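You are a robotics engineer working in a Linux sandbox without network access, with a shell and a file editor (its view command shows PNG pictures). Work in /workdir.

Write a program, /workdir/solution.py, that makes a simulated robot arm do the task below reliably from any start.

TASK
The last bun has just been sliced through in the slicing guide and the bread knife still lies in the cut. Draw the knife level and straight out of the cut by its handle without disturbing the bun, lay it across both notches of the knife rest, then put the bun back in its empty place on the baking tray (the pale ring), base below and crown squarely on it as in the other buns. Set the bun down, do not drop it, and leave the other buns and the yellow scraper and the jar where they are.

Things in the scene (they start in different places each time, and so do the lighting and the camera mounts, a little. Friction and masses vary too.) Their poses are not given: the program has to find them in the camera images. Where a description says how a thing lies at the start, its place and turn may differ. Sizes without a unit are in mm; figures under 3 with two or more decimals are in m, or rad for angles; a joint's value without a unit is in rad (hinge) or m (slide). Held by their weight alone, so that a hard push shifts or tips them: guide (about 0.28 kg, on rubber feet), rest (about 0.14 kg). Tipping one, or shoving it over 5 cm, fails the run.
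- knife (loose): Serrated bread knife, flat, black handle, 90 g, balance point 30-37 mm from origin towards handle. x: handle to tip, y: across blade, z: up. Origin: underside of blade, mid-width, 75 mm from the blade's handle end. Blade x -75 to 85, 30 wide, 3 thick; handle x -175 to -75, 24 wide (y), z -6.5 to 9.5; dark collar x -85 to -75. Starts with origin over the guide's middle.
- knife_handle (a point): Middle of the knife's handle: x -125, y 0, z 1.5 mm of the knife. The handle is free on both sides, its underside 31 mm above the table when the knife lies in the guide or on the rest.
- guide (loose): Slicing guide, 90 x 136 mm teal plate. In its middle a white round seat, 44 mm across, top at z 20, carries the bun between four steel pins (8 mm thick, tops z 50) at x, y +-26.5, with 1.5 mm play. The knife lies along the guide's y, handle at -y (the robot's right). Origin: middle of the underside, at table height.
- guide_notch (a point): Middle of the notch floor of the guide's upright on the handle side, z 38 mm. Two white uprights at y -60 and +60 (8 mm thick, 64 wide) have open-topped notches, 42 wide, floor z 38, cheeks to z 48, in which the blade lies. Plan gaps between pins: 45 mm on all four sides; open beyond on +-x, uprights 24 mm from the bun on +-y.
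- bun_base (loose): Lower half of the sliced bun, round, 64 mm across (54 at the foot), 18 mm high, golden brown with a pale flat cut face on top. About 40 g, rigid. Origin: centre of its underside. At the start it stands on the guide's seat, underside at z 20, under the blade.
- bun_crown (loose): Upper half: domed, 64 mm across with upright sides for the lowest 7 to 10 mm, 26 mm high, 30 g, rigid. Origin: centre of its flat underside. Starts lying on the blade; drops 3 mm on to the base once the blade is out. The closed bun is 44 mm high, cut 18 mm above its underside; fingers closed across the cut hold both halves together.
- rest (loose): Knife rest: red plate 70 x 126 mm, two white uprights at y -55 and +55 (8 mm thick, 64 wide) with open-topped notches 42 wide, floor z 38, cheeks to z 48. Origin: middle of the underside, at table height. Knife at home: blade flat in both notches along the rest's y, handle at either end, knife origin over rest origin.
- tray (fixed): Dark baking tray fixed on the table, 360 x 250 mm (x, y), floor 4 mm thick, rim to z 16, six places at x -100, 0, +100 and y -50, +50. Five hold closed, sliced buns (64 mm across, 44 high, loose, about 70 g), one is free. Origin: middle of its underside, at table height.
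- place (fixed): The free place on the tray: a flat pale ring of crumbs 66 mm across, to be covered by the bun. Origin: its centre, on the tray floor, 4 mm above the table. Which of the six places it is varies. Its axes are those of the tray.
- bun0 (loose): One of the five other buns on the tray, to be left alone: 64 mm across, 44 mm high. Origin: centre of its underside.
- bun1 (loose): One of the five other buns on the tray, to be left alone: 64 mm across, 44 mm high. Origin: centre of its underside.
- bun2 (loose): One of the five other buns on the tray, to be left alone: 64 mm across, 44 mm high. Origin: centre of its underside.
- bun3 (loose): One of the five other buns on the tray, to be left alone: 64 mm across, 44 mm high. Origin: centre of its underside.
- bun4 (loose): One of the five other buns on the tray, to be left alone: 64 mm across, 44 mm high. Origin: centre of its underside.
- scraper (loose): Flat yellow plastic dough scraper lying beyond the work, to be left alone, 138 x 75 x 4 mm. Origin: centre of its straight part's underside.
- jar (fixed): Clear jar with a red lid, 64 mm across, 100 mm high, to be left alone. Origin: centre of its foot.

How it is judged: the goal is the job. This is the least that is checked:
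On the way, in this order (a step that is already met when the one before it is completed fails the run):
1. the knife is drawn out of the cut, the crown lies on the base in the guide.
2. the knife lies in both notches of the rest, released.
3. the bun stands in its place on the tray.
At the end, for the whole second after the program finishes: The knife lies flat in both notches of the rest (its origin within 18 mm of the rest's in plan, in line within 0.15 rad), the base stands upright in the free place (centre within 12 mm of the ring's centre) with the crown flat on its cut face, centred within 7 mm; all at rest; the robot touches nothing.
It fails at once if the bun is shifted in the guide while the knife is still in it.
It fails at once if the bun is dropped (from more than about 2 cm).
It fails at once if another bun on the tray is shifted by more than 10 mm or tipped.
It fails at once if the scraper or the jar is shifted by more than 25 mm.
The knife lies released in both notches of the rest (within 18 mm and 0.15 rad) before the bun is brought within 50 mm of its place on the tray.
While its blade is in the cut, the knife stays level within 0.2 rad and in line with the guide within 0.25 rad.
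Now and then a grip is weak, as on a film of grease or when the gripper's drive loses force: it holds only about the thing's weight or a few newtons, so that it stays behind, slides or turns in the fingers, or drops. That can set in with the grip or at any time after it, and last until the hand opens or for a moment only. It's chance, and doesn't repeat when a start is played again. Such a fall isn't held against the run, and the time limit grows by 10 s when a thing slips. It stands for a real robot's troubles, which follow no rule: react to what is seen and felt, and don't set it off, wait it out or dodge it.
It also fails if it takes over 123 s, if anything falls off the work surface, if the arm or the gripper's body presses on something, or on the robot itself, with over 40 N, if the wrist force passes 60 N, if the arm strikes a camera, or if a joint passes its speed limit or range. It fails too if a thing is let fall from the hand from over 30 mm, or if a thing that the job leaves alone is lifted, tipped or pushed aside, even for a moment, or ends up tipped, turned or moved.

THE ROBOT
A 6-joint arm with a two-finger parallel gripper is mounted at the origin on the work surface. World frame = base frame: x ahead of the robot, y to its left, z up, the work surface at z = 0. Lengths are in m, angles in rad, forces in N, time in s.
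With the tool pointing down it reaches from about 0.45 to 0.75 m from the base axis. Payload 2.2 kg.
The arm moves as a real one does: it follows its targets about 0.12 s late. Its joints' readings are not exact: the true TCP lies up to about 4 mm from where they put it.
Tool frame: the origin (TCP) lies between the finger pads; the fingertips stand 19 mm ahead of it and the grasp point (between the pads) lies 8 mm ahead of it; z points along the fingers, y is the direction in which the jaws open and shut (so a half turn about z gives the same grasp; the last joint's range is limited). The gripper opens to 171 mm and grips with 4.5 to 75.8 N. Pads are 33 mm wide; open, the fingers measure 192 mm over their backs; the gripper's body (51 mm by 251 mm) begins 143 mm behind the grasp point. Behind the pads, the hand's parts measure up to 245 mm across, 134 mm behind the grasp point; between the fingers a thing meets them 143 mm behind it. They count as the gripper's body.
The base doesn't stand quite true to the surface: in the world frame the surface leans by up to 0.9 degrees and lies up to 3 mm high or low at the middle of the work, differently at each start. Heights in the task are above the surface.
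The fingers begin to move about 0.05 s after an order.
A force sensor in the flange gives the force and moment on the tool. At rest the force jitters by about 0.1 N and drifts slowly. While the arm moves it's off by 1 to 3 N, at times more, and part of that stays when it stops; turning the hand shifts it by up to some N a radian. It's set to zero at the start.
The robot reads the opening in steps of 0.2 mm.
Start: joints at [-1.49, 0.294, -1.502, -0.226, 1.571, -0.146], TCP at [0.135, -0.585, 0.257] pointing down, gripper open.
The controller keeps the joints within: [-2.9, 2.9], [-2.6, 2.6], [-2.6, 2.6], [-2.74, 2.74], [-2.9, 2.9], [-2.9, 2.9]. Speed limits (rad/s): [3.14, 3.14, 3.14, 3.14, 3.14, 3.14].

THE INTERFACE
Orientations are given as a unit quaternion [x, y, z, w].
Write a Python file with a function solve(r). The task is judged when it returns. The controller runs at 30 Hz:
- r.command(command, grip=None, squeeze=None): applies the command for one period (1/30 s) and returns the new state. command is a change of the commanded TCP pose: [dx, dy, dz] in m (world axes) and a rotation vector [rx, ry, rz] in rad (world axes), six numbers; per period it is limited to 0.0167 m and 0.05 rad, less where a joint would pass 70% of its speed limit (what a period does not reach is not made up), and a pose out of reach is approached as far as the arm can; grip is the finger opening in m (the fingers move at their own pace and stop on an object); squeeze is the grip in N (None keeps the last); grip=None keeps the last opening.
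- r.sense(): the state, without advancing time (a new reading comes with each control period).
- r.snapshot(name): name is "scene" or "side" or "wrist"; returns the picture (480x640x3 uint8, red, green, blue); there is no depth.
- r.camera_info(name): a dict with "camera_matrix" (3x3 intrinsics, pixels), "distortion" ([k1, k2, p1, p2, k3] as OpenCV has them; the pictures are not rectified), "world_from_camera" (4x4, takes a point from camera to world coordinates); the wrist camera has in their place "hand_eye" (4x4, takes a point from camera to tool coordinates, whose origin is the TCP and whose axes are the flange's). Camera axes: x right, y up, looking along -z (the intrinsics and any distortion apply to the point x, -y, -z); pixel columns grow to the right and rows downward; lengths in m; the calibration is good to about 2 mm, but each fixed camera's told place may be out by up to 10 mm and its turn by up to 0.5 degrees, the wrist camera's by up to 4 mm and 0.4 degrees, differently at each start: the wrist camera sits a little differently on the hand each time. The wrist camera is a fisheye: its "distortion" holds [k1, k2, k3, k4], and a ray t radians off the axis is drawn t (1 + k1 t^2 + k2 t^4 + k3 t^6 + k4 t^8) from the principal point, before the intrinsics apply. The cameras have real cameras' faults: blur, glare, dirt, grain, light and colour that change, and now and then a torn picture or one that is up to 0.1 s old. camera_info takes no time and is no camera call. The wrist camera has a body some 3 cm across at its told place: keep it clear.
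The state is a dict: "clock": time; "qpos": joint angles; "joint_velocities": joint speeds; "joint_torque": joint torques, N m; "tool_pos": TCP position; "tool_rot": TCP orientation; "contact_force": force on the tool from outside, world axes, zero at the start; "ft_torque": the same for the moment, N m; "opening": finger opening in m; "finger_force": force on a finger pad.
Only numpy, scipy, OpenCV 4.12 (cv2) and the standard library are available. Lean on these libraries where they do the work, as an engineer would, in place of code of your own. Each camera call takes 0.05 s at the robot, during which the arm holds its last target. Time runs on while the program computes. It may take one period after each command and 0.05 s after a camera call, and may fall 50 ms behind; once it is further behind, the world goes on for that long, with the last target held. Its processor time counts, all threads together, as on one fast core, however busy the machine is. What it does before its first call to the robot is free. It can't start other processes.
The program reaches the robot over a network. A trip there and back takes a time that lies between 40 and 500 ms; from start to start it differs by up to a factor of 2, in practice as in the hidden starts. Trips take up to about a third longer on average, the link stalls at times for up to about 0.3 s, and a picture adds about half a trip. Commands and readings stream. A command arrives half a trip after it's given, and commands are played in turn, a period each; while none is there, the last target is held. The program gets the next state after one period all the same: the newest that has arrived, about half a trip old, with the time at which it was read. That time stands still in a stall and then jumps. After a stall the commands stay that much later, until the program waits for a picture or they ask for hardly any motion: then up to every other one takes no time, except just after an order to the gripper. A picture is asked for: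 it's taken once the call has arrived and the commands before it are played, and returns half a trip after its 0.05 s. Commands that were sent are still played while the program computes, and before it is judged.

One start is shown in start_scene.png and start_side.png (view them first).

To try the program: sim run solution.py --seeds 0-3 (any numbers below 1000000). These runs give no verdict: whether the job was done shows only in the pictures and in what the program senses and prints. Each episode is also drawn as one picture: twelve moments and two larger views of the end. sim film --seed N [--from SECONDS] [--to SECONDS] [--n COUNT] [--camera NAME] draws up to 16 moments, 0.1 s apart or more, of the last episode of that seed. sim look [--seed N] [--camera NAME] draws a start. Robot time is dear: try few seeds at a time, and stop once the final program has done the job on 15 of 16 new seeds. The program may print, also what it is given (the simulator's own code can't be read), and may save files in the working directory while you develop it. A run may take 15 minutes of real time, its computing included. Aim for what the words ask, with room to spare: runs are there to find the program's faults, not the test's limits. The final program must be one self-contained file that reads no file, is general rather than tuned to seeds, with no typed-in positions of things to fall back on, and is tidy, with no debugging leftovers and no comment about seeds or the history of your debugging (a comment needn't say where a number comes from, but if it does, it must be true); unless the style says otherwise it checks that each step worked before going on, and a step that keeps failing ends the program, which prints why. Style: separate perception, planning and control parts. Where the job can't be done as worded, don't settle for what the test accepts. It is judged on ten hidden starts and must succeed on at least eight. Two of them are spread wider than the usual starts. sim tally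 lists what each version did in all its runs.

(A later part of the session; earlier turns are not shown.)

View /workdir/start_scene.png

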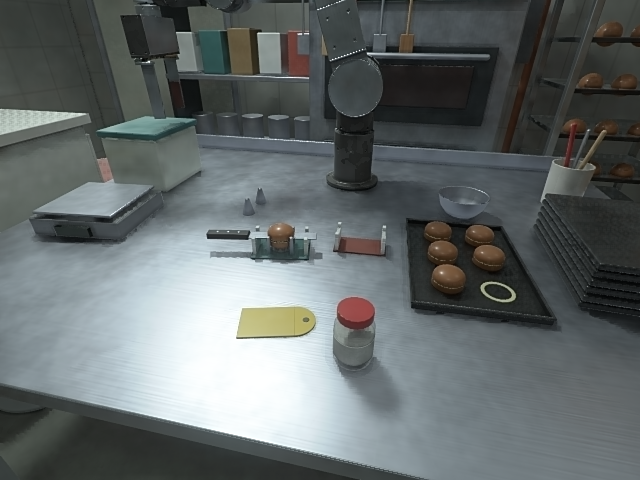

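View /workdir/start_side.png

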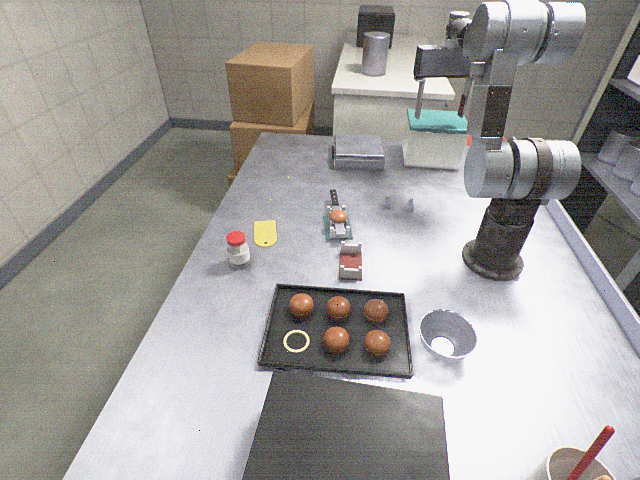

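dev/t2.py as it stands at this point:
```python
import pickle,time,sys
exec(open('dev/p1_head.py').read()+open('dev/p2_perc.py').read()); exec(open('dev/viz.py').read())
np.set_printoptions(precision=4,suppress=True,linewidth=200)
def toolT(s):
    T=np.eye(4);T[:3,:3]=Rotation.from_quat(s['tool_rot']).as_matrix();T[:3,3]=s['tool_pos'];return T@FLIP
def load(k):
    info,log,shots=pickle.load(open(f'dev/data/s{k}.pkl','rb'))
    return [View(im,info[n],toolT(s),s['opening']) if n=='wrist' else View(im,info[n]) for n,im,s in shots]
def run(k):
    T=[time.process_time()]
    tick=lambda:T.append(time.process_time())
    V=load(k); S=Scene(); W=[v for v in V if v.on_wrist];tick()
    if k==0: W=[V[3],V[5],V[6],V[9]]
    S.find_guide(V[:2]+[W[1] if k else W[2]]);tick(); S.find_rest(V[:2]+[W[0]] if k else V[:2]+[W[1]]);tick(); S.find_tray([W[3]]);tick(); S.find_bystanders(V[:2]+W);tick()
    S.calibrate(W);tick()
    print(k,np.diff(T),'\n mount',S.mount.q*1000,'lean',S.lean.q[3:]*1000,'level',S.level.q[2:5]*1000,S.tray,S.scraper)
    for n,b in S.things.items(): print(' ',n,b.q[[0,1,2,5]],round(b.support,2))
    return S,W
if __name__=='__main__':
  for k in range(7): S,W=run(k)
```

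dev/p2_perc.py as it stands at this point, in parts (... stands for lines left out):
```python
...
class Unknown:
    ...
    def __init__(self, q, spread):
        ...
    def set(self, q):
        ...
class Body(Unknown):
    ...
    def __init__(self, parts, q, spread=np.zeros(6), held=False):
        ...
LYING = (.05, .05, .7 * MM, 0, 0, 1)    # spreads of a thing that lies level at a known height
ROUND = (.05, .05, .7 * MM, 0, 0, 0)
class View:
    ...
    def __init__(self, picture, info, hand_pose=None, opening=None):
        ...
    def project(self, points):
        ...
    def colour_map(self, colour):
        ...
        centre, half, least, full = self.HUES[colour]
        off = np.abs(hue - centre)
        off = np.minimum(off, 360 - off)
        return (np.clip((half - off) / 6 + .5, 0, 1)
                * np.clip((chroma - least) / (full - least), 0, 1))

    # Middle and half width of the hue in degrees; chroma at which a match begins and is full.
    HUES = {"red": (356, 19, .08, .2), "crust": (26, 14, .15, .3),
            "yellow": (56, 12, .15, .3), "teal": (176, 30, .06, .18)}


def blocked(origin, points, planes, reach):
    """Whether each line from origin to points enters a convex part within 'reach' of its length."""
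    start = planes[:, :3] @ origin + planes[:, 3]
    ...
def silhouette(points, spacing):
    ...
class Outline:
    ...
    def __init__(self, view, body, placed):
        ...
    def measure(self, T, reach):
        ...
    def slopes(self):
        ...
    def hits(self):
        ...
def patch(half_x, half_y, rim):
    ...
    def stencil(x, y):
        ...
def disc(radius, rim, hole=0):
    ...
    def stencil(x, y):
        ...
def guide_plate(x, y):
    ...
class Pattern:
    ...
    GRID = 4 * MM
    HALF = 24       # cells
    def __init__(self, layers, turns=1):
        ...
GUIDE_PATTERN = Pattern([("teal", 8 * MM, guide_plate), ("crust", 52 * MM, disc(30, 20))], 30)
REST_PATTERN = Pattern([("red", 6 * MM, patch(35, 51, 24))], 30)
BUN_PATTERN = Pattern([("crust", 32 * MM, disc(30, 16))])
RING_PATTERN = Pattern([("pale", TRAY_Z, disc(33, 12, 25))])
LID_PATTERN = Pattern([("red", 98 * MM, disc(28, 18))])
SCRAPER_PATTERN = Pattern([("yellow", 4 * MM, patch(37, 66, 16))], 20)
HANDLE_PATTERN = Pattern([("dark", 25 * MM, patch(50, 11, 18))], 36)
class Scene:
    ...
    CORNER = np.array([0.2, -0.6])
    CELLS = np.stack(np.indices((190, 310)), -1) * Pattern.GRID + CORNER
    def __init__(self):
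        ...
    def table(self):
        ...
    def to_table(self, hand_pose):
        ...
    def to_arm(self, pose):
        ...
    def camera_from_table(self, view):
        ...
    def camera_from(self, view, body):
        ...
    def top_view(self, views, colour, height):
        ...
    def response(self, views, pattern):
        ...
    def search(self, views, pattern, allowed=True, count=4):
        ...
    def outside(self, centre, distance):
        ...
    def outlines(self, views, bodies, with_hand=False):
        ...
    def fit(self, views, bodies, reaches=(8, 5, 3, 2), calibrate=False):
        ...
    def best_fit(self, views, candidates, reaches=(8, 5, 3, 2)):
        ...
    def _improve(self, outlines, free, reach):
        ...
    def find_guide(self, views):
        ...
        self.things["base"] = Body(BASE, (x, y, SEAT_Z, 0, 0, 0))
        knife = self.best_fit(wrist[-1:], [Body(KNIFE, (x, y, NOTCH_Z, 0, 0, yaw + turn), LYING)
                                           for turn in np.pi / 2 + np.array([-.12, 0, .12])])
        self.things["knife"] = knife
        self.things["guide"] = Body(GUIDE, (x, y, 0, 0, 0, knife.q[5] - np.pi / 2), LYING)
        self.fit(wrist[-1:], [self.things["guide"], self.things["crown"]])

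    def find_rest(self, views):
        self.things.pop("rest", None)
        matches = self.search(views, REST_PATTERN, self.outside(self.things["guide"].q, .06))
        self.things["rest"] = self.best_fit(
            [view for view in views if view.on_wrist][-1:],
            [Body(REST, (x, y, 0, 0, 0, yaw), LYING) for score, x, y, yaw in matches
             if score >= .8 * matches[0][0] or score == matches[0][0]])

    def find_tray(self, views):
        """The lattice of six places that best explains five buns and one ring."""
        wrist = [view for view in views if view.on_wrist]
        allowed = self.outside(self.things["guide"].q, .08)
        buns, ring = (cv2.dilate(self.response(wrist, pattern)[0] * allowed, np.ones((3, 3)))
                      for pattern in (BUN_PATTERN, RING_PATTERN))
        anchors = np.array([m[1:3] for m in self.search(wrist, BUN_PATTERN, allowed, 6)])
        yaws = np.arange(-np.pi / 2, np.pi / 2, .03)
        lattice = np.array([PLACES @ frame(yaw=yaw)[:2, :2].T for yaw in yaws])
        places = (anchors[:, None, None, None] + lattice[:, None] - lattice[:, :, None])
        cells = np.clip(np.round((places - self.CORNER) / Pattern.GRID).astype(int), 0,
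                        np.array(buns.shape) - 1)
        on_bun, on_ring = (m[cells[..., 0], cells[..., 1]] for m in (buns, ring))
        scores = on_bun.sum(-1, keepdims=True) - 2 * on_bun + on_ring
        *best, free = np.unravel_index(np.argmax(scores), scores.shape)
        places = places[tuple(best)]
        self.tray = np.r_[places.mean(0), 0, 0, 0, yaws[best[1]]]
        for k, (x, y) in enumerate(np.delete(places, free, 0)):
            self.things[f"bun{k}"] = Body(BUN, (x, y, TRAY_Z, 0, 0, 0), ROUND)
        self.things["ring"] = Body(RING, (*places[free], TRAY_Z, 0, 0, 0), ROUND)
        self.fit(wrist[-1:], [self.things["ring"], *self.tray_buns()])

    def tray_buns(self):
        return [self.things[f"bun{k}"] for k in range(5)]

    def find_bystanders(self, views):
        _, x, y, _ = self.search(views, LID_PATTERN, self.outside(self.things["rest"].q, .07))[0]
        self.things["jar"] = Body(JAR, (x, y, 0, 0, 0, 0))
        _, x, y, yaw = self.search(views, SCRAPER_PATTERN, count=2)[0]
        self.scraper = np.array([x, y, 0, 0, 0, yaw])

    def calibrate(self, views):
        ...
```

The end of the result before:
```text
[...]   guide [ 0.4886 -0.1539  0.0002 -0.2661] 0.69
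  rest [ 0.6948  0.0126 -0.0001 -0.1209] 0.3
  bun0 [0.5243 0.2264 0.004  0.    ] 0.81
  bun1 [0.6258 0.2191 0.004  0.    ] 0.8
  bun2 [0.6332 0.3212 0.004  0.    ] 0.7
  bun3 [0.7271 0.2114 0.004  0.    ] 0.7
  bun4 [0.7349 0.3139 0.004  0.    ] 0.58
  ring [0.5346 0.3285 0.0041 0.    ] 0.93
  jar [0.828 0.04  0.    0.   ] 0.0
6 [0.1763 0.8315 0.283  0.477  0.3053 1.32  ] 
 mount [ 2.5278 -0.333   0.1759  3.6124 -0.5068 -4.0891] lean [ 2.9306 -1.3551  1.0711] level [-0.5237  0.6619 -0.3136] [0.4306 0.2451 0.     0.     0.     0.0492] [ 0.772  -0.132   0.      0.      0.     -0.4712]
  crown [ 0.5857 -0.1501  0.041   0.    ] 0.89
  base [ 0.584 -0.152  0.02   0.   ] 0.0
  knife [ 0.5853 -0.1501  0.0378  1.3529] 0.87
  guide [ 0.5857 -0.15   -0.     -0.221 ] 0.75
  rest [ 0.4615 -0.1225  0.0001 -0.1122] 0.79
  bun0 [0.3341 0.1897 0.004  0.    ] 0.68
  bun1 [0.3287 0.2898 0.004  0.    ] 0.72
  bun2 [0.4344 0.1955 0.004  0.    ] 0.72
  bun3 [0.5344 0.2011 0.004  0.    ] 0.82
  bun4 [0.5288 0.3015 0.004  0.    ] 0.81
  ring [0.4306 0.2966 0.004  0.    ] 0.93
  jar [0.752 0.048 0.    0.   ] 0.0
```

```bash
cd /workdir; python3 - <<'E'
p='/workdir/dev/p2_perc.py'; s=open(p).read()
s=s.replace('"crust": (26, 14, .15, .3)','"crust": (36, 24, .15, .3)')
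a=s.index('    def find_rest'); b=s.index('    def find_tray')
s=s[:a]+'''    def find_rest(self, views):
        self.things.pop("rest", None)
        wrist = [view for view in views if view.on_wrist][-1:]
        matches = self.search(views, REST_PATTERN, self.outside(self.things["guide"].q, .06))
        guesses = [np.array([x, y, 0, 0, 0, yaw]) for _, x, y, yaw in matches]
        rest = self.best_fit(wrist, [Body(REST, guesses[0], LYING)])
        if rest.support < .6:
            # An upright may hide one end of the plate, which shifts or turns the match.
            starts = [shifted(guesses[0] + (0, 0, 0, 0, 0, turn), y=y * MM)
                      for turn, y in ((0, -22), (0, -11), (0, 11), (0, 22),
                                      (np.pi / 2, -15), (np.pi / 2, 15))] + guesses[1:2]
            other = self.best_fit(wrist, [Body(REST, q, LYING) for q in starts])
            rest = max(rest, other, key=lambda body: body.support)
        self.things["rest"] = rest

'''+s[b:]
a=s.index('        *best, free = np'); b=s.index('    def find_bystanders')
s=s[:a]+'''        best = np.unravel_index(np.argmax(scores), scores.shape)[:-1]
        self.tray = np.r_[places[best].mean(0), 0, 0, 0, yaws[best[1]]]
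        for name in ["ring"] + [f"bun{k}" for k in range(5)]:
            self.things.pop(name, None)
        buns, rings = ([Body(parts, (x, y, TRAY_Z, 0, 0, 0), ROUND) for x, y in places[best]]
                       for parts in (BUN, RING))
        for bodies in (buns, rings):
            self.fit(wrist[-1:], bodies, (8, 4))
        free = np.argmax(scores[best] + [r.support - b.support for r, b in zip(rings, buns)])
        del buns[free]
        self.things.update({f"bun{k}": bun for k, bun in enumerate(buns)}, ring=rings[free])

'''+s[b:]
s+='''    # ---- the knife and the bun later on ----------------------------------------------

    def knife_in_hand(self, view, expected):
        """The knife's pose in the hand: as expected, unless a slid or turned one fits better."""
        self.things.pop("knife", None)
        steady = Body(KNIFE, expected, (2 * MM, .5 * MM, .5 * MM, 0, .01, .01), held=True)
        self.fit([view], [steady], (3, 2))
        knife = steady
        if steady.support < .72:
            grip = np.array([0, 0, expected[2] + expected[0] * np.tan(expected[4])])
            starts = [pose_of(frame(*grip, 0, pitch) @ frame(expected[0] + slide))
                      for pitch, slide in [(p, 0) for p in (0, .08, .18, .3, .45, .7)]
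                      + [(0, s * MM) for s in (10, 22, 36, 50, 64)]]
            moved = self.best_fit([view], [Body(KNIFE, q, (.01, .5 * MM, 4 * MM, 0, .1, .01),
                                                held=True) for q in starts], (6, 3))
            if moved.support > steady.support + .08:
                knife = moved
        self.things["knife"] = knife
        return knife

    def find_knife(self, views, last):
        """The knife lying anywhere near its last known pose, level or leaning on something."""
        self.things.pop("knife", None)
        handle = apply(frame(*last), (-.125, 0, 0))
        starts = []
        for _, x, y, yaw in self.search(views, HANDLE_PATTERN, ~self.outside(handle, .2), 5)[:3]:
            for heading in (yaw, yaw + np.pi):
                if abs(wrap(heading - last[5])) < 2:
                    starts += [shifted(np.array([x, y, z * MM, 0, pitch, wrap(heading)]), .125)
                               for z, pitch in ((9, .04), (14, -.15), (38, 0))]
        knife = self.best_fit(views, [Body(KNIFE, q, (.02, .02, .01, 0, .1, .2)) for q in starts])
        self.things["knife"] = knife
        return knife


'''
open(p,'w').write(s)
E
cat > dev/p3_plan.py <<'E'
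# ======================================================================================
# Planning
# ======================================================================================

REACH = (0.41, 0.79)        # distances from the base axis at which the hand can point down
TRAVEL_Z = 140 * MM         # TCP height at which the empty fingers clear the jar
KNIFE_CARRY_Z = 80 * MM     # of the blade; the fingers then clear the bun in the guide
BUN_CARRY_Z = 64 * MM       # of the bun's underside; it then clears pins, knife and other buns
DRAW_LIFT = 1.5 * MM        # keeps the blade off the notches and the bun's base
DRAW_LENGTH = 138 * MM      # the tip is then clear of the bun, and still over the near notch
KNIFE_OPENING = 44 * MM
BUN_OPENING = 80 * MM


class Footprint:
    """A rounded rectangle in plan, with the height of what stands on it."""

    def __init__(self, pose, half_x, half_y, radius, height):
        self.back = inv(frame(pose[0], pose[1], yaw=pose[5]))
        self.half = np.array([half_x, half_y]) * MM
        self.radius, self.height = radius * MM, height * MM

    def distance(self, points):
        beyond = np.abs(points[..., :2] @ self.back[:2, :2].T + self.back[:2, 3]) - self.half
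        return norm(np.maximum(beyond, 0), axis=-1) + np.minimum(beyond.max(-1), 0) - self.radius


def rectangle(xs, ys):
    """Points every 5 mm or less on the border of a rectangle given in mm."""
    along_x, along_y = (np.linspace(*span, int(np.ptp(span) / 5) + 2) for span in (xs, ys))
    return np.array([(x, y, 0) for x in along_x for y in ys]
                    + [(x, y, 0) for x in xs for y in along_y]) * MM


def finger_outline(opening):
    inner = opening / 2 / MM
    return np.concatenate([rectangle((-17, 17), (side * inner, side * (inner + 14)))
                           for side in (-1, 1)])


KNIFE_OUTLINE = np.concatenate([rectangle((-175, -75), (-12, 12)), rectangle((-75, 85), (-15, 15))])
BUN_OUTLINE = np.concatenate([turned([(32, 0)], sides=12).points, finger_outline(BUN_WIDTH)[::5]])


def reachable(pose):
    """The pose, moved radially as far as needed to be within the arm's reach."""
    radius = norm(pose[:2])
    return np.r_[np.array(pose[:2]) * np.clip(radius, *REACH) / radius, pose[2:]]


def wrist_margin(pose):
    """How far the last joint is from its limits; the arm's plane lies 87 mm beside the TCP."""
    first_joint = np.arctan2(pose[1], pose[0]) - np.arcsin(.087 / norm(pose[:2]))
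    return min(2.9 - abs(first_joint - pose[5]), np.pi - abs(pose[5]))


def viewpoint(target, yaw, z=TRAVEL_Z, ahead=65 * MM):
    """A hand pose from which the wrist camera looks down on a point, clear of the fingers."""
    return reachable(shifted(np.array([target[0], target[1], z, 0, 0, yaw]), -ahead))


def hand_for(thing_pose, in_hand):
    """The hand pose that brings a held thing to a pose."""
    return pose_of(frame(*thing_pose) @ inv(frame(*in_hand)))


def bezier(start, via, goal, share):
    share = np.asarray(share)[..., None]
    return (1 - share) ** 2 * start + 2 * share * (1 - share) * via + share ** 2 * goal


class Planner:
    """Chooses grasps, places and routes from what the scene holds."""

    def __init__(self, scene):
        self.scene = scene

    def obstacles(self, without=()):
        things, tray = self.scene.things, self.scene.tray
        guide, rest = things["guide"].q, things["rest"].q
        found = {
            "guide": [Footprint(guide, 45, 68, 0, 8), Footprint(guide, 0, 0, 22, 20)]
            + [Footprint(shifted(guide, y=y * MM), 32, 4, 0, 48) for y in (-60, 60)]
            + [Footprint(shifted(guide, x * MM, y * MM), 0, 0, 4, 50)
               for x in (-26.5, 26.5) for y in (-26.5, 26.5)],
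            "rest": [Footprint(rest, 35, 63, 0, 6)]
            + [Footprint(shifted(rest, y=y * MM), 32, 4, 0, 48) for y in (-55, 55)],
            "tray": [Footprint(tray, 180, 125, 0, 4)]
            + [Footprint(shifted(tray, x=x * MM), 3, 125, 0, 16) for x in (-177, 177)]
            + [Footprint(shifted(tray, y=y * MM), 180, 3, 0, 16) for y in (-122, 122)],
            "scraper": [Footprint(self.scene.scraper, 40, 72, 0, 4)],
            "jar": [Footprint(things["jar"].q, 0, 0, 36, 100)]}
        for name, body in things.items():
            if body.parts in (BUN, BASE, CROWN) and not body.held:
                top = apply(body.T, body.parts[0].points)[:, 2].max()
                found[name] = [Footprint(body.q, 0, 0, 32, top / MM)]
            elif body.parts is KNIFE and not body.held:
                found[name] = [Footprint(shifted(body.q, -45 * MM), 130, 15, 0, 48)]
        return [print_ for name in found if name not in without for print_ in found[name]]

    @staticmethod
    def clearance(points, obstacles, above=0.0):
        """The least distance in plan from the points to any obstacle that rises over 'above'."""
        return min([1.0] + [o.distance(points).min() for o in obstacles if o.height > above])

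    def route(self, start, goal, outline, underside, without):
        """The control point of a curve for carrying: short, and over bare table where it can be."""
        obstacles = self.obstacles(without)
        best = None
        for dx, dy in itertools.product(np.linspace(-.21, .21, 7), repeat=2):
            via = (start + goal) / 2 + (dx, dy, 0, 0, 0, 0)
            poses = bezier(start, via, goal, np.linspace(0, 1, 17))
            plan = (poses[:, 0] + 1j * poses[:, 1])[:, None] + np.outer(
                np.exp(1j * poses[:, 5]), outline[:, 0] + 1j * outline[:, 1])
            points = np.stack([plan.real, plan.imag], -1)
            cost = norm(np.diff(poses[:, :2], axis=0), axis=1).sum() + .3 * np.hypot(dx, dy)
            radii = norm(poses[:, :2], axis=1)
            cost += 50 * np.abs(radii - np.clip(radii, *REACH)).max()
            covering = np.zeros(len(poses), bool)
            for obstacle in obstacles:
                gaps = obstacle.distance(points).min(1)
                covering |= gaps < 0
                if obstacle.height > underside - 8 * MM:
                    cost += 50 * np.maximum(25 * MM - gaps, 0).sum()
            cost += .3 * covering.mean()
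            if best is None or cost < best[0]:
                best = cost, via
        return best[1]

    def knife_grasp(self):
        """A hand pose on the handle: near the balance point, wherever the fingers have room."""
        knife, obstacles = self.scene.things["knife"].q, self.obstacles(["knife"])
        options = []
        for x in (-102, -115, -130, -150):
            hand = shifted(knife, x * MM, 0, 5.5 * MM)
            hand[3:] = 0, np.clip(knife[4], -.2, .2), wrap(knife[5])
            points = apply(frame(*hand), finger_outline(KNIFE_OPENING))
            floor = max([0] + [o.height for o in obstacles if o.distance(points).min() < 3 * MM])
            lift = max(floor + FINGERTIP + 3 * MM + 17 * MM * abs(hand[4]) - hand[2], 0)
            options.append((max(lift, 9 * MM), -x, at_height(hand, hand[2] + lift)))
        lift, _, hand = min(options, key=lambda option: option[:2])
        if lift > 14 * MM or wrist_margin(hand) < .02:
            raise Failure("the knife lies where the fingers cannot get at its handle")
        return hand

    def knife_home(self, in_hand):
        """The knife's pose on the rest: centred if there is room, the handle at the freer end."""
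        things = self.scene.things
        obstacles = self.obstacles(["rest", "knife"])
        # The knife must also leave room for the fingers at the guide and at the free place.
        obstacles += [Footprint(things["guide"].q, 54, 18, 0, 50),
                      Footprint(things["ring"].q, 0, 0, 36, 50)]
        fingers = apply(inv(frame(*in_hand)), finger_outline(KNIFE_OPENING - 6 * MM))
        outline = np.concatenate([KNIFE_OUTLINE, fingers])
        best = None
        for end, along, across, turn in itertools.product(
                (-1, 1), (0, 5, 10), (0, -2.5, 2.5), (0, -.045, .045)):
            if across and turn:
                continue
            rest = things["rest"].q
            heading = wrap(rest[5] + end * np.pi / 2)
            pose = shifted(np.r_[rest[:2], rest[2] + NOTCH_Z, 0, 0, heading], along * MM, across * MM)
            pose[5] += turn
            hand = hand_for(pose, in_hand)
            room = self.clearance(apply(frame(*pose), outline), obstacles, 20 * MM)
            cost = (max(8 - room / MM, 0) + .15 * along + .5 * abs(across) + 28 * abs(turn)
                    + .2 * abs(heading - self.scene.things["guide"].q[5] - np.pi / 2)
                    + norm(hand - reachable(hand)) / MM / 3 + 99 * (wrist_margin(hand) < .05))
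            if best is None or cost < best[0]:
                best = cost, room, pose
        if best[1] < 0:
            raise Failure("there is no room for the knife's handle at either end of the rest")
        return best[2]

    def free_spot(self, hand, outline, without):
        """The nearest hand pose, backwards for choice, with bare table under the outline."""
        obstacles = self.obstacles(without)
        steps = sorted(itertools.product(np.arange(-.3, .11, .02), np.arange(-.2, .21, .02)),
                       key=lambda s: np.hypot(s[0] * (1 if s[0] < 0 else 4), s[1] * 2))
        for x, y in steps:
            pose = shifted(np.r_[hand[:3], 0, 0, hand[5]], x, y)
            points = apply(frame(*pose), outline)
            if (REACH[0] < norm(pose[:2]) < REACH[1] and np.abs(points[:, 1]).max() < .49
                    and self.clearance(points, obstacles) > 18 * MM):
                return pose
        raise Failure("there is no free place on the table to put a thing down")

    def jaw_yaw(self, centre, tips, preferred, without):
        """The hand's yaw around a bun half that gives the fingers most room for least turning."""
        obstacles = self.obstacles(without)

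        def merit(yaw):
            pose = np.r_[centre[:3], 0, 0, yaw]
            room = self.clearance(apply(frame(*pose), finger_outline(BUN_OPENING)), obstacles,
                                  tips - 2 * MM)
            return min(room / MM, 12) - 2 * abs(yaw - preferred) - 99 * (wrist_margin(pose) < .1)

        return max(preferred + np.arange(-16, 17) * .1, key=merit)


E
cat > dev/p4_ctl.py <<'E'
# ======================================================================================
# Control
# ======================================================================================

RATE = 30


class Slip(Exception):
    """The thing did not stay in the fingers as it was gripped."""


class Arm:
    """Smooth motions of the hand in the table frame, the gripper, and pictures."""

    def __init__(self, robot, scene):
        self.robot, self.scene = robot, scene
        self.cameras = {name: robot.camera_info(name) for name in ("scene", "side", "wrist")}
        self.state = robot.sense()
        self.target = self.reported()       # the commanded pose, 4x4 in the world frame
        self.orders = {}
        self.opening = self.state["opening"]

    def reported(self):
        T = np.eye(4)
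        T[:3, :3] = Rotation.from_quat(self.state["tool_rot"]).as_matrix()
        T[:3, 3] = self.state["tool_pos"]
        return T @ FLIP

    @property
    def pose(self):
        return pose_of(self.scene.to_table(self.target))

    def step(self, target=None):
        """Command one period, towards a 4x4 world pose or standing still."""
        change = np.zeros(6)
        if target is not None:
            change[:3] = target[:3, 3] - self.target[:3, 3]
            change[3:] = Rotation.from_matrix(target[:3, :3] @ self.target[:3, :3].T).as_rotvec()
            self.target = target
        self.state = self.robot.command(change, **self.orders)
        self.orders = {}

    def hold(self, seconds):
        for _ in range(round(seconds * RATE)):
            self.step()

    def move(self, goal, speed=.35, via=None, ramp=.5):
        """Go to a pose, straight or on the curve with control point 'via', with soft ends."""
        start, goal = pose_of(self.target), self.scene.to_arm(goal)
        via = (start + goal) / 2 if via is None else self.scene.to_arm(via)
        length = 2 * max(norm(via[:3] - start[:3]), norm(goal[:3] - via[:3]))
        periods = int(RATE * max(length / speed, norm(goal[3:] - start[3:]) / 1.3)) + 1
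        shares = np.convolve(np.ones(periods), np.hanning(int(ramp * RATE) + 2)[1:-1])
        for pose in bezier(start, via, goal, np.cumsum(shares) / shares.sum()):
            self.step(frame(*pose))

    def travel(self, goal):
        """Move the empty hand to a pose, above everything on the table and within reach."""
        start = self.pose
        if norm(goal[:2] - start[:2]) < 15 * MM and abs(goal[5] - start[5]) < .3:
            return self.move(goal, .25)
        if start[2] < TRAVEL_Z - 15 * MM:
            start = at_height(start, TRAVEL_Z)
            self.move(start, .25, ramp=.35)
        over = at_height(goal, max(goal[2], TRAVEL_Z))
        middle = (start + over) / 2
        self.move(over, via=2 * reachable(middle) - middle)
        if goal[2] < over[2]:
            self.move(goal, .25, ramp=.35)

    def still(self):
        return np.abs(self.state["joint_velocities"]).max() < .012

    def settle(self):
        """Wait until the readings show the hand at rest at its target."""
        for _ in range(int(1.5 * RATE)):
            self.step()
            if self.still() and norm(self.reported()[:3, 3] - self.target[:3, 3]) < 1.5 * MM:
                break

    def look(self, camera="wrist"):
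        """A picture with the hand at rest. Later motions start from where it really is."""
        if camera != "wrist":
            return View(self.robot.snapshot(camera), self.cameras[camera])
        for _ in range(3):
            self.hold(.35)
            picture = self.robot.snapshot(camera)
            self.state = self.robot.sense()
            if np.abs(self.state["joint_velocities"]).max() < .03:
                break
        self.target = self.reported()
        return View(picture, self.cameras[camera], self.reported(), self.state["opening"])

    def open(self, opening, wait=False):
        self.orders["grip"] = opening
        for _ in range(2 * RATE * wait):
            self.step()
            if self.state["opening"] > opening - 2 * MM:
                break

    def squeeze(self, force):
        self.orders["squeeze"] = force

    def close(self, force):
        """Shut the fingers and wait until they have stopped on something."""
        self.orders.update(grip=0.0, squeeze=force)
        before = dict(self.state)
        moved = False
        for _ in range(3 * RATE):
            self.step()
            if abs(self.state["opening"] - before["opening"]) > .5 * MM:
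                before, moved = dict(self.state), True
            elif moved and self.state["clock"] - before["clock"] > .2:
                break

    def holds(self, width):
        return abs(self.state["opening"] - width) < 5 * MM

    def set_down(self, pose, beyond=3 * MM):
        """Lower to just over a pose, then creep until the load is felt. True if it was."""
        self.move(at_height(pose, pose[2] + 4 * MM), .08)
        self.settle()
        forces = []
        for _ in range(6):
            self.step()
            forces.append(self.state["contact_force"][2])
        free = np.mean(forces)
        here = self.pose
        heights = np.r_[np.arange(here[2], pose[2] - beyond, -5 * MM / RATE),
                        np.full(int(.9 * RATE), pose[2] - beyond)]
        for z in heights:
            self.step(frame(*self.scene.to_arm(at_height(here, z))))
            forces.append(self.state["contact_force"][2])
            if np.mean(forces[-3:]) - free > 2.0:
                touch = self.scene.to_table(self.reported())[2, 3]
                self.move(at_height(here, max(touch, z)), .02, ramp=.15)
                return True
        return False


E
cat > dev/p5_job.py <<'E'
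# ======================================================================================
# The job
# ======================================================================================

KNIFE_SQUEEZE = 45.0
BUN_SQUEEZE = 16.0
ATTEMPTS = 4


class Job:
    """Survey the table, stow the knife, return the bun; each step is checked and may be retried."""

    def __init__(self, robot):
        self.scene = Scene()
        self.things = self.scene.things
        self.planner = Planner(self.scene)
        self.arm = Arm(robot, self.scene)

    def run(self):
        self.survey()
        self.stow_knife()
        self.return_bun()

    def report(self, text):
        print(f"{self.arm.state['clock']:5.1f} s  {text}")

    def look_from(self, pose):
        self.arm.travel(pose)
        return self.arm.look()

    # ---- survey ----------------------------------------------------------------------

    def survey(self):
        """An overview, a close look at each thing, and one fit of everything to all of them."""
        scene, things = self.scene, self.things
        fixed = [self.arm.look("scene"), self.arm.look("side")]
        views = [self.look_from(np.array([.47, 0, .28, 0, 0, 0]))]
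        scene.find_guide(fixed + views)
        scene.find_rest(fixed + views)
        scene.find_tray(views)
        self.arm.open(.13)
        views.append(self.look_from(viewpoint(scene.tray, np.pi / 2, .17, .09)))
        scene.find_tray(views)
        views.append(self.look_from(viewpoint(things["rest"].q, np.pi / 2)))
        scene.find_rest(fixed + views[-1:])
        self.arm.open(.1)
        views.append(self.look_from(viewpoint(things["guide"].q, things["knife"].q[5], .125, .11)))
        scene.find_guide(fixed + views[-1:])
        scene.find_bystanders(fixed + views)
        scene.calibrate(views)
        for name in ("guide", "knife", "rest", "ring"):
            if things[name].support < .3:
                raise Failure(f"the {name} cannot be made out in the pictures")
        self.report("found the guide, the knife, the rest and the free place")

    # ---- knife -----------------------------------------------------------------------

    def stow_knife(self):
        for _ in range(ATTEMPTS):
            try:
                self.grip_knife()
                if self.blade_in_guide():
                    self.draw_knife()
                self.lay_knife()
            except Slip as slip:
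                self.report(f"{slip}; letting go to grip it afresh")
                self.let_go_of_knife()
                self.locate_knife()
            if self.knife_is_home():
                return self.report("the knife lies on the rest")
        raise Failure("the knife could not be laid on the rest")

    def knife_pose(self):
        knife = self.things["knife"]
        return pose_of(frame(*self.arm.pose) @ knife.T) if knife.held else knife.q

    def drawn(self):
        """How far the knife's origin has moved from the guide's middle towards the handle side."""
        return -apply(inv(self.things["guide"].T), self.knife_pose()[:3])[1]

    def blade_in_guide(self):
        knife, guide = self.knife_pose(), self.things["guide"]
        across = apply(inv(guide.T), knife[:3])[0]
        return (abs(across) < 20 * MM and -.03 < self.drawn() < DRAW_LENGTH - 12 * MM
                and knife[2] < NOTCH_Z + 15 * MM and abs(wrap(knife[5] - guide.q[5] - np.pi / 2)) < .3)

    def knife_is_home(self):
        """Whether the blade lies flat in both notches with its origin over the rest's."""
        x, y, z, _, pitch, yaw = pose_of(inv(self.things["rest"].T) @ self.things["knife"].T)
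        return (abs(x) + 55 * MM * abs(np.cos(yaw)) < 8 * MM and abs(y) < 15 * MM
                and abs(z - NOTCH_Z) < 6 * MM and abs(pitch) < .06)

    def grip_knife(self):
        arm = self.arm
        hand = self.planner.knife_grasp()
        arm.open(KNIFE_OPENING + 16 * MM)
        arm.travel(at_height(hand, hand[2] + 45 * MM))
        self.scene.fit([arm.look()], [self.things["knife"]], (3, 2))
        hand = self.planner.knife_grasp()
        arm.open(KNIFE_OPENING)
        arm.move(hand, .08)
        arm.hold(.2)
        arm.close(KNIFE_SQUEEZE)
        in_hand = pose_of(inv(frame(*hand)) @ self.things["knife"].T)
        in_hand[[1, 3, 5]] = 0      # the jaws centre the handle and bring it into line
        self.things["knife"] = Body(KNIFE, in_hand, held=True)
        self.gripped = in_hand
        if not arm.holds(HANDLE_WIDTH) or arm.state["finger_force"] < .4 * KNIFE_SQUEEZE:
            raise Slip("the fingers have no firm hold of the knife")

    def check_knife(self, view):
        """Update the knife's pose in the hand; return how far it has slid and tipped there."""
        if not self.arm.holds(HANDLE_WIDTH):
            raise Slip("the knife has left the fingers")
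        knife = self.scene.knife_in_hand(view, self.gripped)
        slide = (inv(knife.T)[0, 3] - inv(frame(*self.gripped))[0, 3])
        return abs(slide), abs(knife.q[4] - self.gripped[4])

    def draw_knife(self):
        """Draw the blade out level and along itself, stopping early on to see that it follows."""
        arm = self.arm
        for stop in (18 * MM, DRAW_LENGTH, DRAW_LENGTH):
            if self.drawn() > stop - 6 * MM:
                continue
            level = self.knife_pose()
            level[2:5] = self.things["guide"].q[2] + NOTCH_Z + DRAW_LIFT, 0, 0
            in_hand = self.things["knife"].q
            goal = hand_for(shifted(level, self.drawn() - stop), in_hand)
            arm.move(hand_for(level, in_hand), .03, ramp=.2)
            arm.move(goal, .06)
            slide, _ = self.check_knife(arm.look())
            if slide > 5 * MM and self.drawn() < 30 * MM:
                raise Slip("the knife stays behind in the cut")
        if self.drawn() < DRAW_LENGTH - 12 * MM:
            raise Slip("the knife slides in the fingers")
        self.report("the knife is out of the cut")

    def lay_knife(self):
        arm, things = self.arm, self.things
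        level = self.knife_pose()
        level[2:5] = KNIFE_CARRY_Z, 0, 0
        arm.move(hand_for(level, things["knife"].q), .1)
        slide, tip = self.check_knife(arm.look())
        if tip > .08 or slide > 20 * MM:
            raise Slip("the knife has turned in the fingers")
        in_hand = things["knife"].q
        home = self.planner.knife_home(in_hand)
        goal = hand_for(at_height(home, KNIFE_CARRY_Z), in_hand)
        outline = apply(things["knife"].T, KNIFE_OUTLINE[::4])
        arm.move(goal, .25, self.planner.route(arm.pose, goal, outline, goal[2] - FINGERTIP, ["knife"]))
        view = arm.look()
        slide, tip = self.check_knife(view)
        if tip > .08:
            raise Slip("the knife has turned in the fingers")
        self.scene.fit([view], [things["rest"]], (3, 2))
        in_hand = things["knife"].q
        hand = hand_for(self.planner.knife_home(in_hand), in_hand)
        arm.move(at_height(hand, arm.pose[2]), ramp=.3)
        arm.set_down(hand, 2 * MM)
        laid = self.knife_pose()
        arm.open(KNIFE_OPENING - 6 * MM, wait=True)
        arm.move(at_height(arm.pose, .125), .2)
        arm.open(.1)
        things["knife"] = Body(KNIFE, np.r_[laid[:2], things["rest"].q[2] + NOTCH_Z, 0, 0, laid[5]],
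                               (.01, .01, 2 * MM, 0, .02, .1))
        self.scene.fit([arm.look()], [things["knife"], things["rest"]], (5, 3, 2))
        if things["knife"].support < .45 or not self.knife_is_home():
            self.locate_knife()

    def let_go_of_knife(self):
        """Put the knife down where it cannot fall, if it is still held, and open the fingers."""
        arm = self.arm
        if arm.holds(HANDLE_WIDTH) and self.knife_pose()[2] > 15 * MM:
            if not self.blade_in_guide():
                outline = apply(frame(-self.gripped[0] + .2), KNIFE_OUTLINE)
                arm.move(self.planner.free_spot(arm.pose, outline, ["knife"]), .15)
            if not self.blade_in_guide() or self.drawn() > 30 * MM:
                arm.squeeze(12.0)
                arm.move(at_height(arm.pose, FINGERTIP + 6 * MM), .08)
        self.things["knife"] = Body(KNIFE, self.knife_pose())
        arm.open(KNIFE_OPENING, wait=True)

    def locate_knife(self):
        """Find the knife afresh from two sides, and anything it may have pushed."""
        scene, last = self.scene, self.things["knife"].q
        middle = apply(frame(*last), (-.06, 0, 0))
        self.arm.move(at_height(self.arm.pose, TRAVEL_Z), .25)
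        self.arm.open(.15)
        views = [self.look_from(reachable(shifted(viewpoint(middle, last[5], .16), y=side * .05)))
                 for side in (-1, 1)]
        if scene.find_knife(views, last).support < .35:
            raise Failure("the knife cannot be found")

    # ---- bun -------------------------------------------------------------------------

    def return_bun(self):
        arm, things, scene = self.arm, self.things, self.scene
        guide = things["guide"]
        yaw = arm.pose[5] + wrap(guide.q[5] + np.pi / 2 - arm.pose[5], np.pi)
        arm.open(.11)
        view = self.look_from(viewpoint(guide.q, yaw, .125, .03))
        things["crown"] = Body(CROWN, at_height(things["crown"].q, NOTCH_Z), ROUND)
        scene.fit([view], [guide, things["crown"]], (5, 3, 2))
        self.report(f"crown {apply(inv(guide.T), things['crown'].q[:3]) * 1000} {things['crown'].support}")
        yaw = yaw + wrap(guide.q[5] + np.pi / 2 - yaw, np.pi)
        hand = np.r_[guide.q[:2], guide.q[2] + SEAT_Z + 5 * MM + FINGERTIP, 0, 0, yaw]
        arm.open(BUN_OPENING)
        arm.move(at_height(hand, .1), .2)
        arm.move(hand, .08)
        arm.hold(.2)
        arm.close(BUN_SQUEEZE)
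        up = hand[2] - SEAT_Z + BUN_CARRY_Z
        arm.move(at_height(hand, up), .1)
        arm.look()
        ring = things["ring"]
        yaw = self.planner.jaw_yaw(ring.q, TRAY_Z + 5 * MM, yaw, ["crown", "base"])
        goal = np.r_[ring.q[:2], up, 0, 0, yaw]
        arm.move(goal, .25, self.planner.route(arm.pose, goal, BUN_OUTLINE, BUN_CARRY_Z, ["crown", "base"]))
        arm.look()
        self.report(f"touch {arm.set_down(at_height(goal, ring.q[2] + 5 * MM + FINGERTIP))}")
        arm.open(BUN_OPENING, wait=True)
        arm.move(at_height(goal, .125), .2)
        view = arm.look()
        things["bun"] = Body(BUN, ring.q, ROUND)
        scene.fit([view], [things["bun"]])
        self.report(f"bun {(things['bun'].q - ring.q) * 1000} {things['bun'].support}")


def solve(r):
    job = Job(r)
    try:
        job.run()
    except Failure as failure:
        job.report(f"stopping: {failure}")
E
cat > dev/wrap.py <<'E'
# ---- development wrapper: records and prints ----
import pickle as _pk, os as _os, time as _time, traceback as _tb
np.set_printoptions(precision=4,suppress=True,linewidth=200)
class _Rec:
    def __init__(s,r): s.r=r; s.log=[]; s.shots=[]; s.hook=None
    def command(s,c,**k):
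        if s.hook: k=s.hook(s,k)
        st=s.r.command(c,**k); s.log.append((np.array(c),k,st)); return st
    def sense(s): return s.r.sense()
    def camera_info(s,n): return s.r.camera_info(n)
    def snapshot(s,n):
        im=s.r.snapshot(n); s.shots.append((n,im,s.r.sense())); return im
def _spy(cls,name,fmt):
    f=getattr(cls,name)
    def g(self,*a,**k):
        out=f(self,*a,**k); print('   ',round(_J.arm.state['clock'],1),name,fmt(self,a,out)); return out
    setattr(cls,name,g)
_spy(Scene,'calibrate',lambda S,a,o:f"mount {S.mount.q*1000} lean {S.lean.q[3:]*1000} level {S.level.q[2:5]*1000}\n"+"\n".join(f"      {n} {b.q[[0,1,2,5]]} {b.support:.2f}" for n,b in S.things.items() if n in('guide','knife','rest','ring','jar')))
_spy(Scene,'knife_in_hand',lambda S,a,o:f"{(o.q-a[1])*1000} {o.support:.2f}")
_spy(Scene,'find_knife',lambda S,a,o:f"{o.q} {o.support:.2f}")
_spy(Arm,'close',lambda A,a,o:f"{A.state['opening']:.4f} {A.state['finger_force']:.1f}")
_spy(Arm,'set_down',lambda A,a,o:f"{o} dz {(A.pose[2]-a[0][2])*1000:.1f}")
_spy(Job,'knife_is_home',lambda J,a,o:f"{o} {pose_of(inv(J.things['rest'].T)@J.things['knife'].T)} {J.things['knife'].support:.2f} {J.things['rest'].support:.2f}")
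def solve(r):
    global _J
    rec=_Rec(r); _J=job=Job(rec)
    if '_inject' in globals(): _inject(rec,job)
    try: job.run()
    except Failure as f: job.report(f'stopping: {f}')
    except Exception: print(_tb.format_exc())
    k=len(_os.listdir('/workdir/dev/runs')); print('record',k)
    _pk.dump(({n:r.camera_info(n) for n in('scene','side','wrist')},rec.log,rec.shots),open(f'/workdir/dev/runs/r{k}.pkl','wb'))
E
mkdir -p dev/runs; cat > dev/build.sh <<'E'
cd /workdir; cat dev/p1_head.py dev/p2_perc.py dev/p3_plan.py dev/p4_ctl.py dev/p5_job.py > solution.py; cat solution.py dev/wrap.py > dev/try.py
E
sh dev/build.sh; python3 dev/t2.py | grep -E "^[0-9]|rest|ring"; sim run dev/try.py --seeds 3
```

```text
0 [0.3417 0.9866 0.3794 0.5586 0.3763 1.3331] 
  rest [ 0.7    -0.0275 -0.0001  0.0111] 0.79
  ring [0.43   0.2437 0.004  0.    ] 0.94
1 [0.1462 0.9641 0.399  0.5532 0.417  1.4122] 
  rest [ 0.6716  0.0111  0.0001 -0.2252] 0.77
  ring [0.5208 0.3939 0.0041 0.    ] 0.59
2 [0.1897 0.8487 0.3624 0.5209 0.3401 1.3488] 
  rest [ 0.6953 -0.053   0.0004  0.0013] 0.72
  ring [0.515  0.2698 0.0041 0.    ] 0.94
3 [0.1598 0.8227 0.7957 0.3624 0.3544 1.4645] 
  rest [ 0.5531  0.0617  0.     -0.1232] 0.75
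  ring [0.3327 0.2592 0.004  0.    ] 0.89
4 [0.1578 0.8686 0.8637 0.3654 0.3416 1.3616] 
  rest [ 0.3871 -0.1846  0.0001  0.1473] 0.53
  ring [0.5339 0.3726 0.0041 0.    ] 0.93
5 [0.1676 0.8504 0.8598 0.3319 0.3506 1.3866] 
  rest [ 0.6925 -0.008   0.0003 -0.1057] 0.69
  ring [0.5349 0.3283 0.004  0.    ] 0.93
6 [0.1243 0.8157 0.319  0.5113 0.3531 1.2384] 
  rest [ 0.4615 -0.1225  0.0001 -0.1122] 0.79
  ring [0.4307 0.2966 0.004  0.    ] 0.93
seed 3: ran (61.81 s, 1.8 s of it while the program computed)
  peaks (forces smoothed over 0.04 s; joint_speed as a share of its limit): {'wrist_N': 15.86, 'joint_speed': 0.46}
  printed:
        12.2 calibrate mount [ 0.5381 -0.119   0.8529  2.3289  4.1839 -1.195 ] lean [-0.3416  0.8515  2.3302] level [-1.4241  0.8637 -8.9629]
          ring [0.5139 0.2693 0.004  0.    ] 0.94
          rest [ 0.695  -0.053   0.0004  0.0051] 0.81
          knife [ 0.5684 -0.0367  0.0376  1.3262] 0.76
          guide [ 0.5687 -0.0369 -0.0001 -0.2438] 0.74
          jar [0.764 0.076 0.    0.   ] 0.00
     12.2 s  found the guide, the knife, the rest and the free place
        16.3 close 0.0239 10.7
     16.3 s  the fingers have no firm hold of the knife; letting go to grip it afresh
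        21.1 find_knife [ 0.5661 -0.0372  0.0265  0.      0.0756  1.3403] 0.74
        21.1 knife_is_home False [-0.1288  0.0165  0.0261  0.      0.0756  1.3352] 0.74 0.81
        25.8 close 0.0236 44.8
        28.0 knife_in_hand [-0.4889  0.1887  0.101   0.      3.0626 -4.7327] 0.50
        31.7 knife_in_hand [ 0.9356  0.1394  6.2522  0.     -6.5537 -2.1132] 0.49
     31.7 s  the knife is out of the cut
        33.6 knife_in_hand [ 0.9806  0.0206  5.7945  0.      0.7658 -1.0861] 0.49
        37.7 knife_in_hand [ 0.7275 -0.0261  5.5564  0.     -2.9224 -3.042 ] 0.54
        41.8 set_down False dz -2.0
        44.3 knife_is_home True [ 0.0018  0.002   0.0366  0.     -0.0014  1.5563] 0.70 0.71
        44.3 knife_is_home True [ 0.0018  0.002   0.0366  0.     -0.0014  1.5563] 0.70 0.71
     44.3 s  the knife lies on the rest
     46.9 s  crown [ 0.1864  1.0672 37.9756] 0.8017606104629628
        49.8 close 0.0636 16.0
        57.8 set_down True dz 0.6
     57.8 s  touch True
     60.3 s  bun [ 1.4503  2.7169 -0.0146  0.      0.      0.    ] 0.6841931261799552
    record 0
seed 3 drawn, picture: /workdir/pics/film_8_3.png
1 run
```

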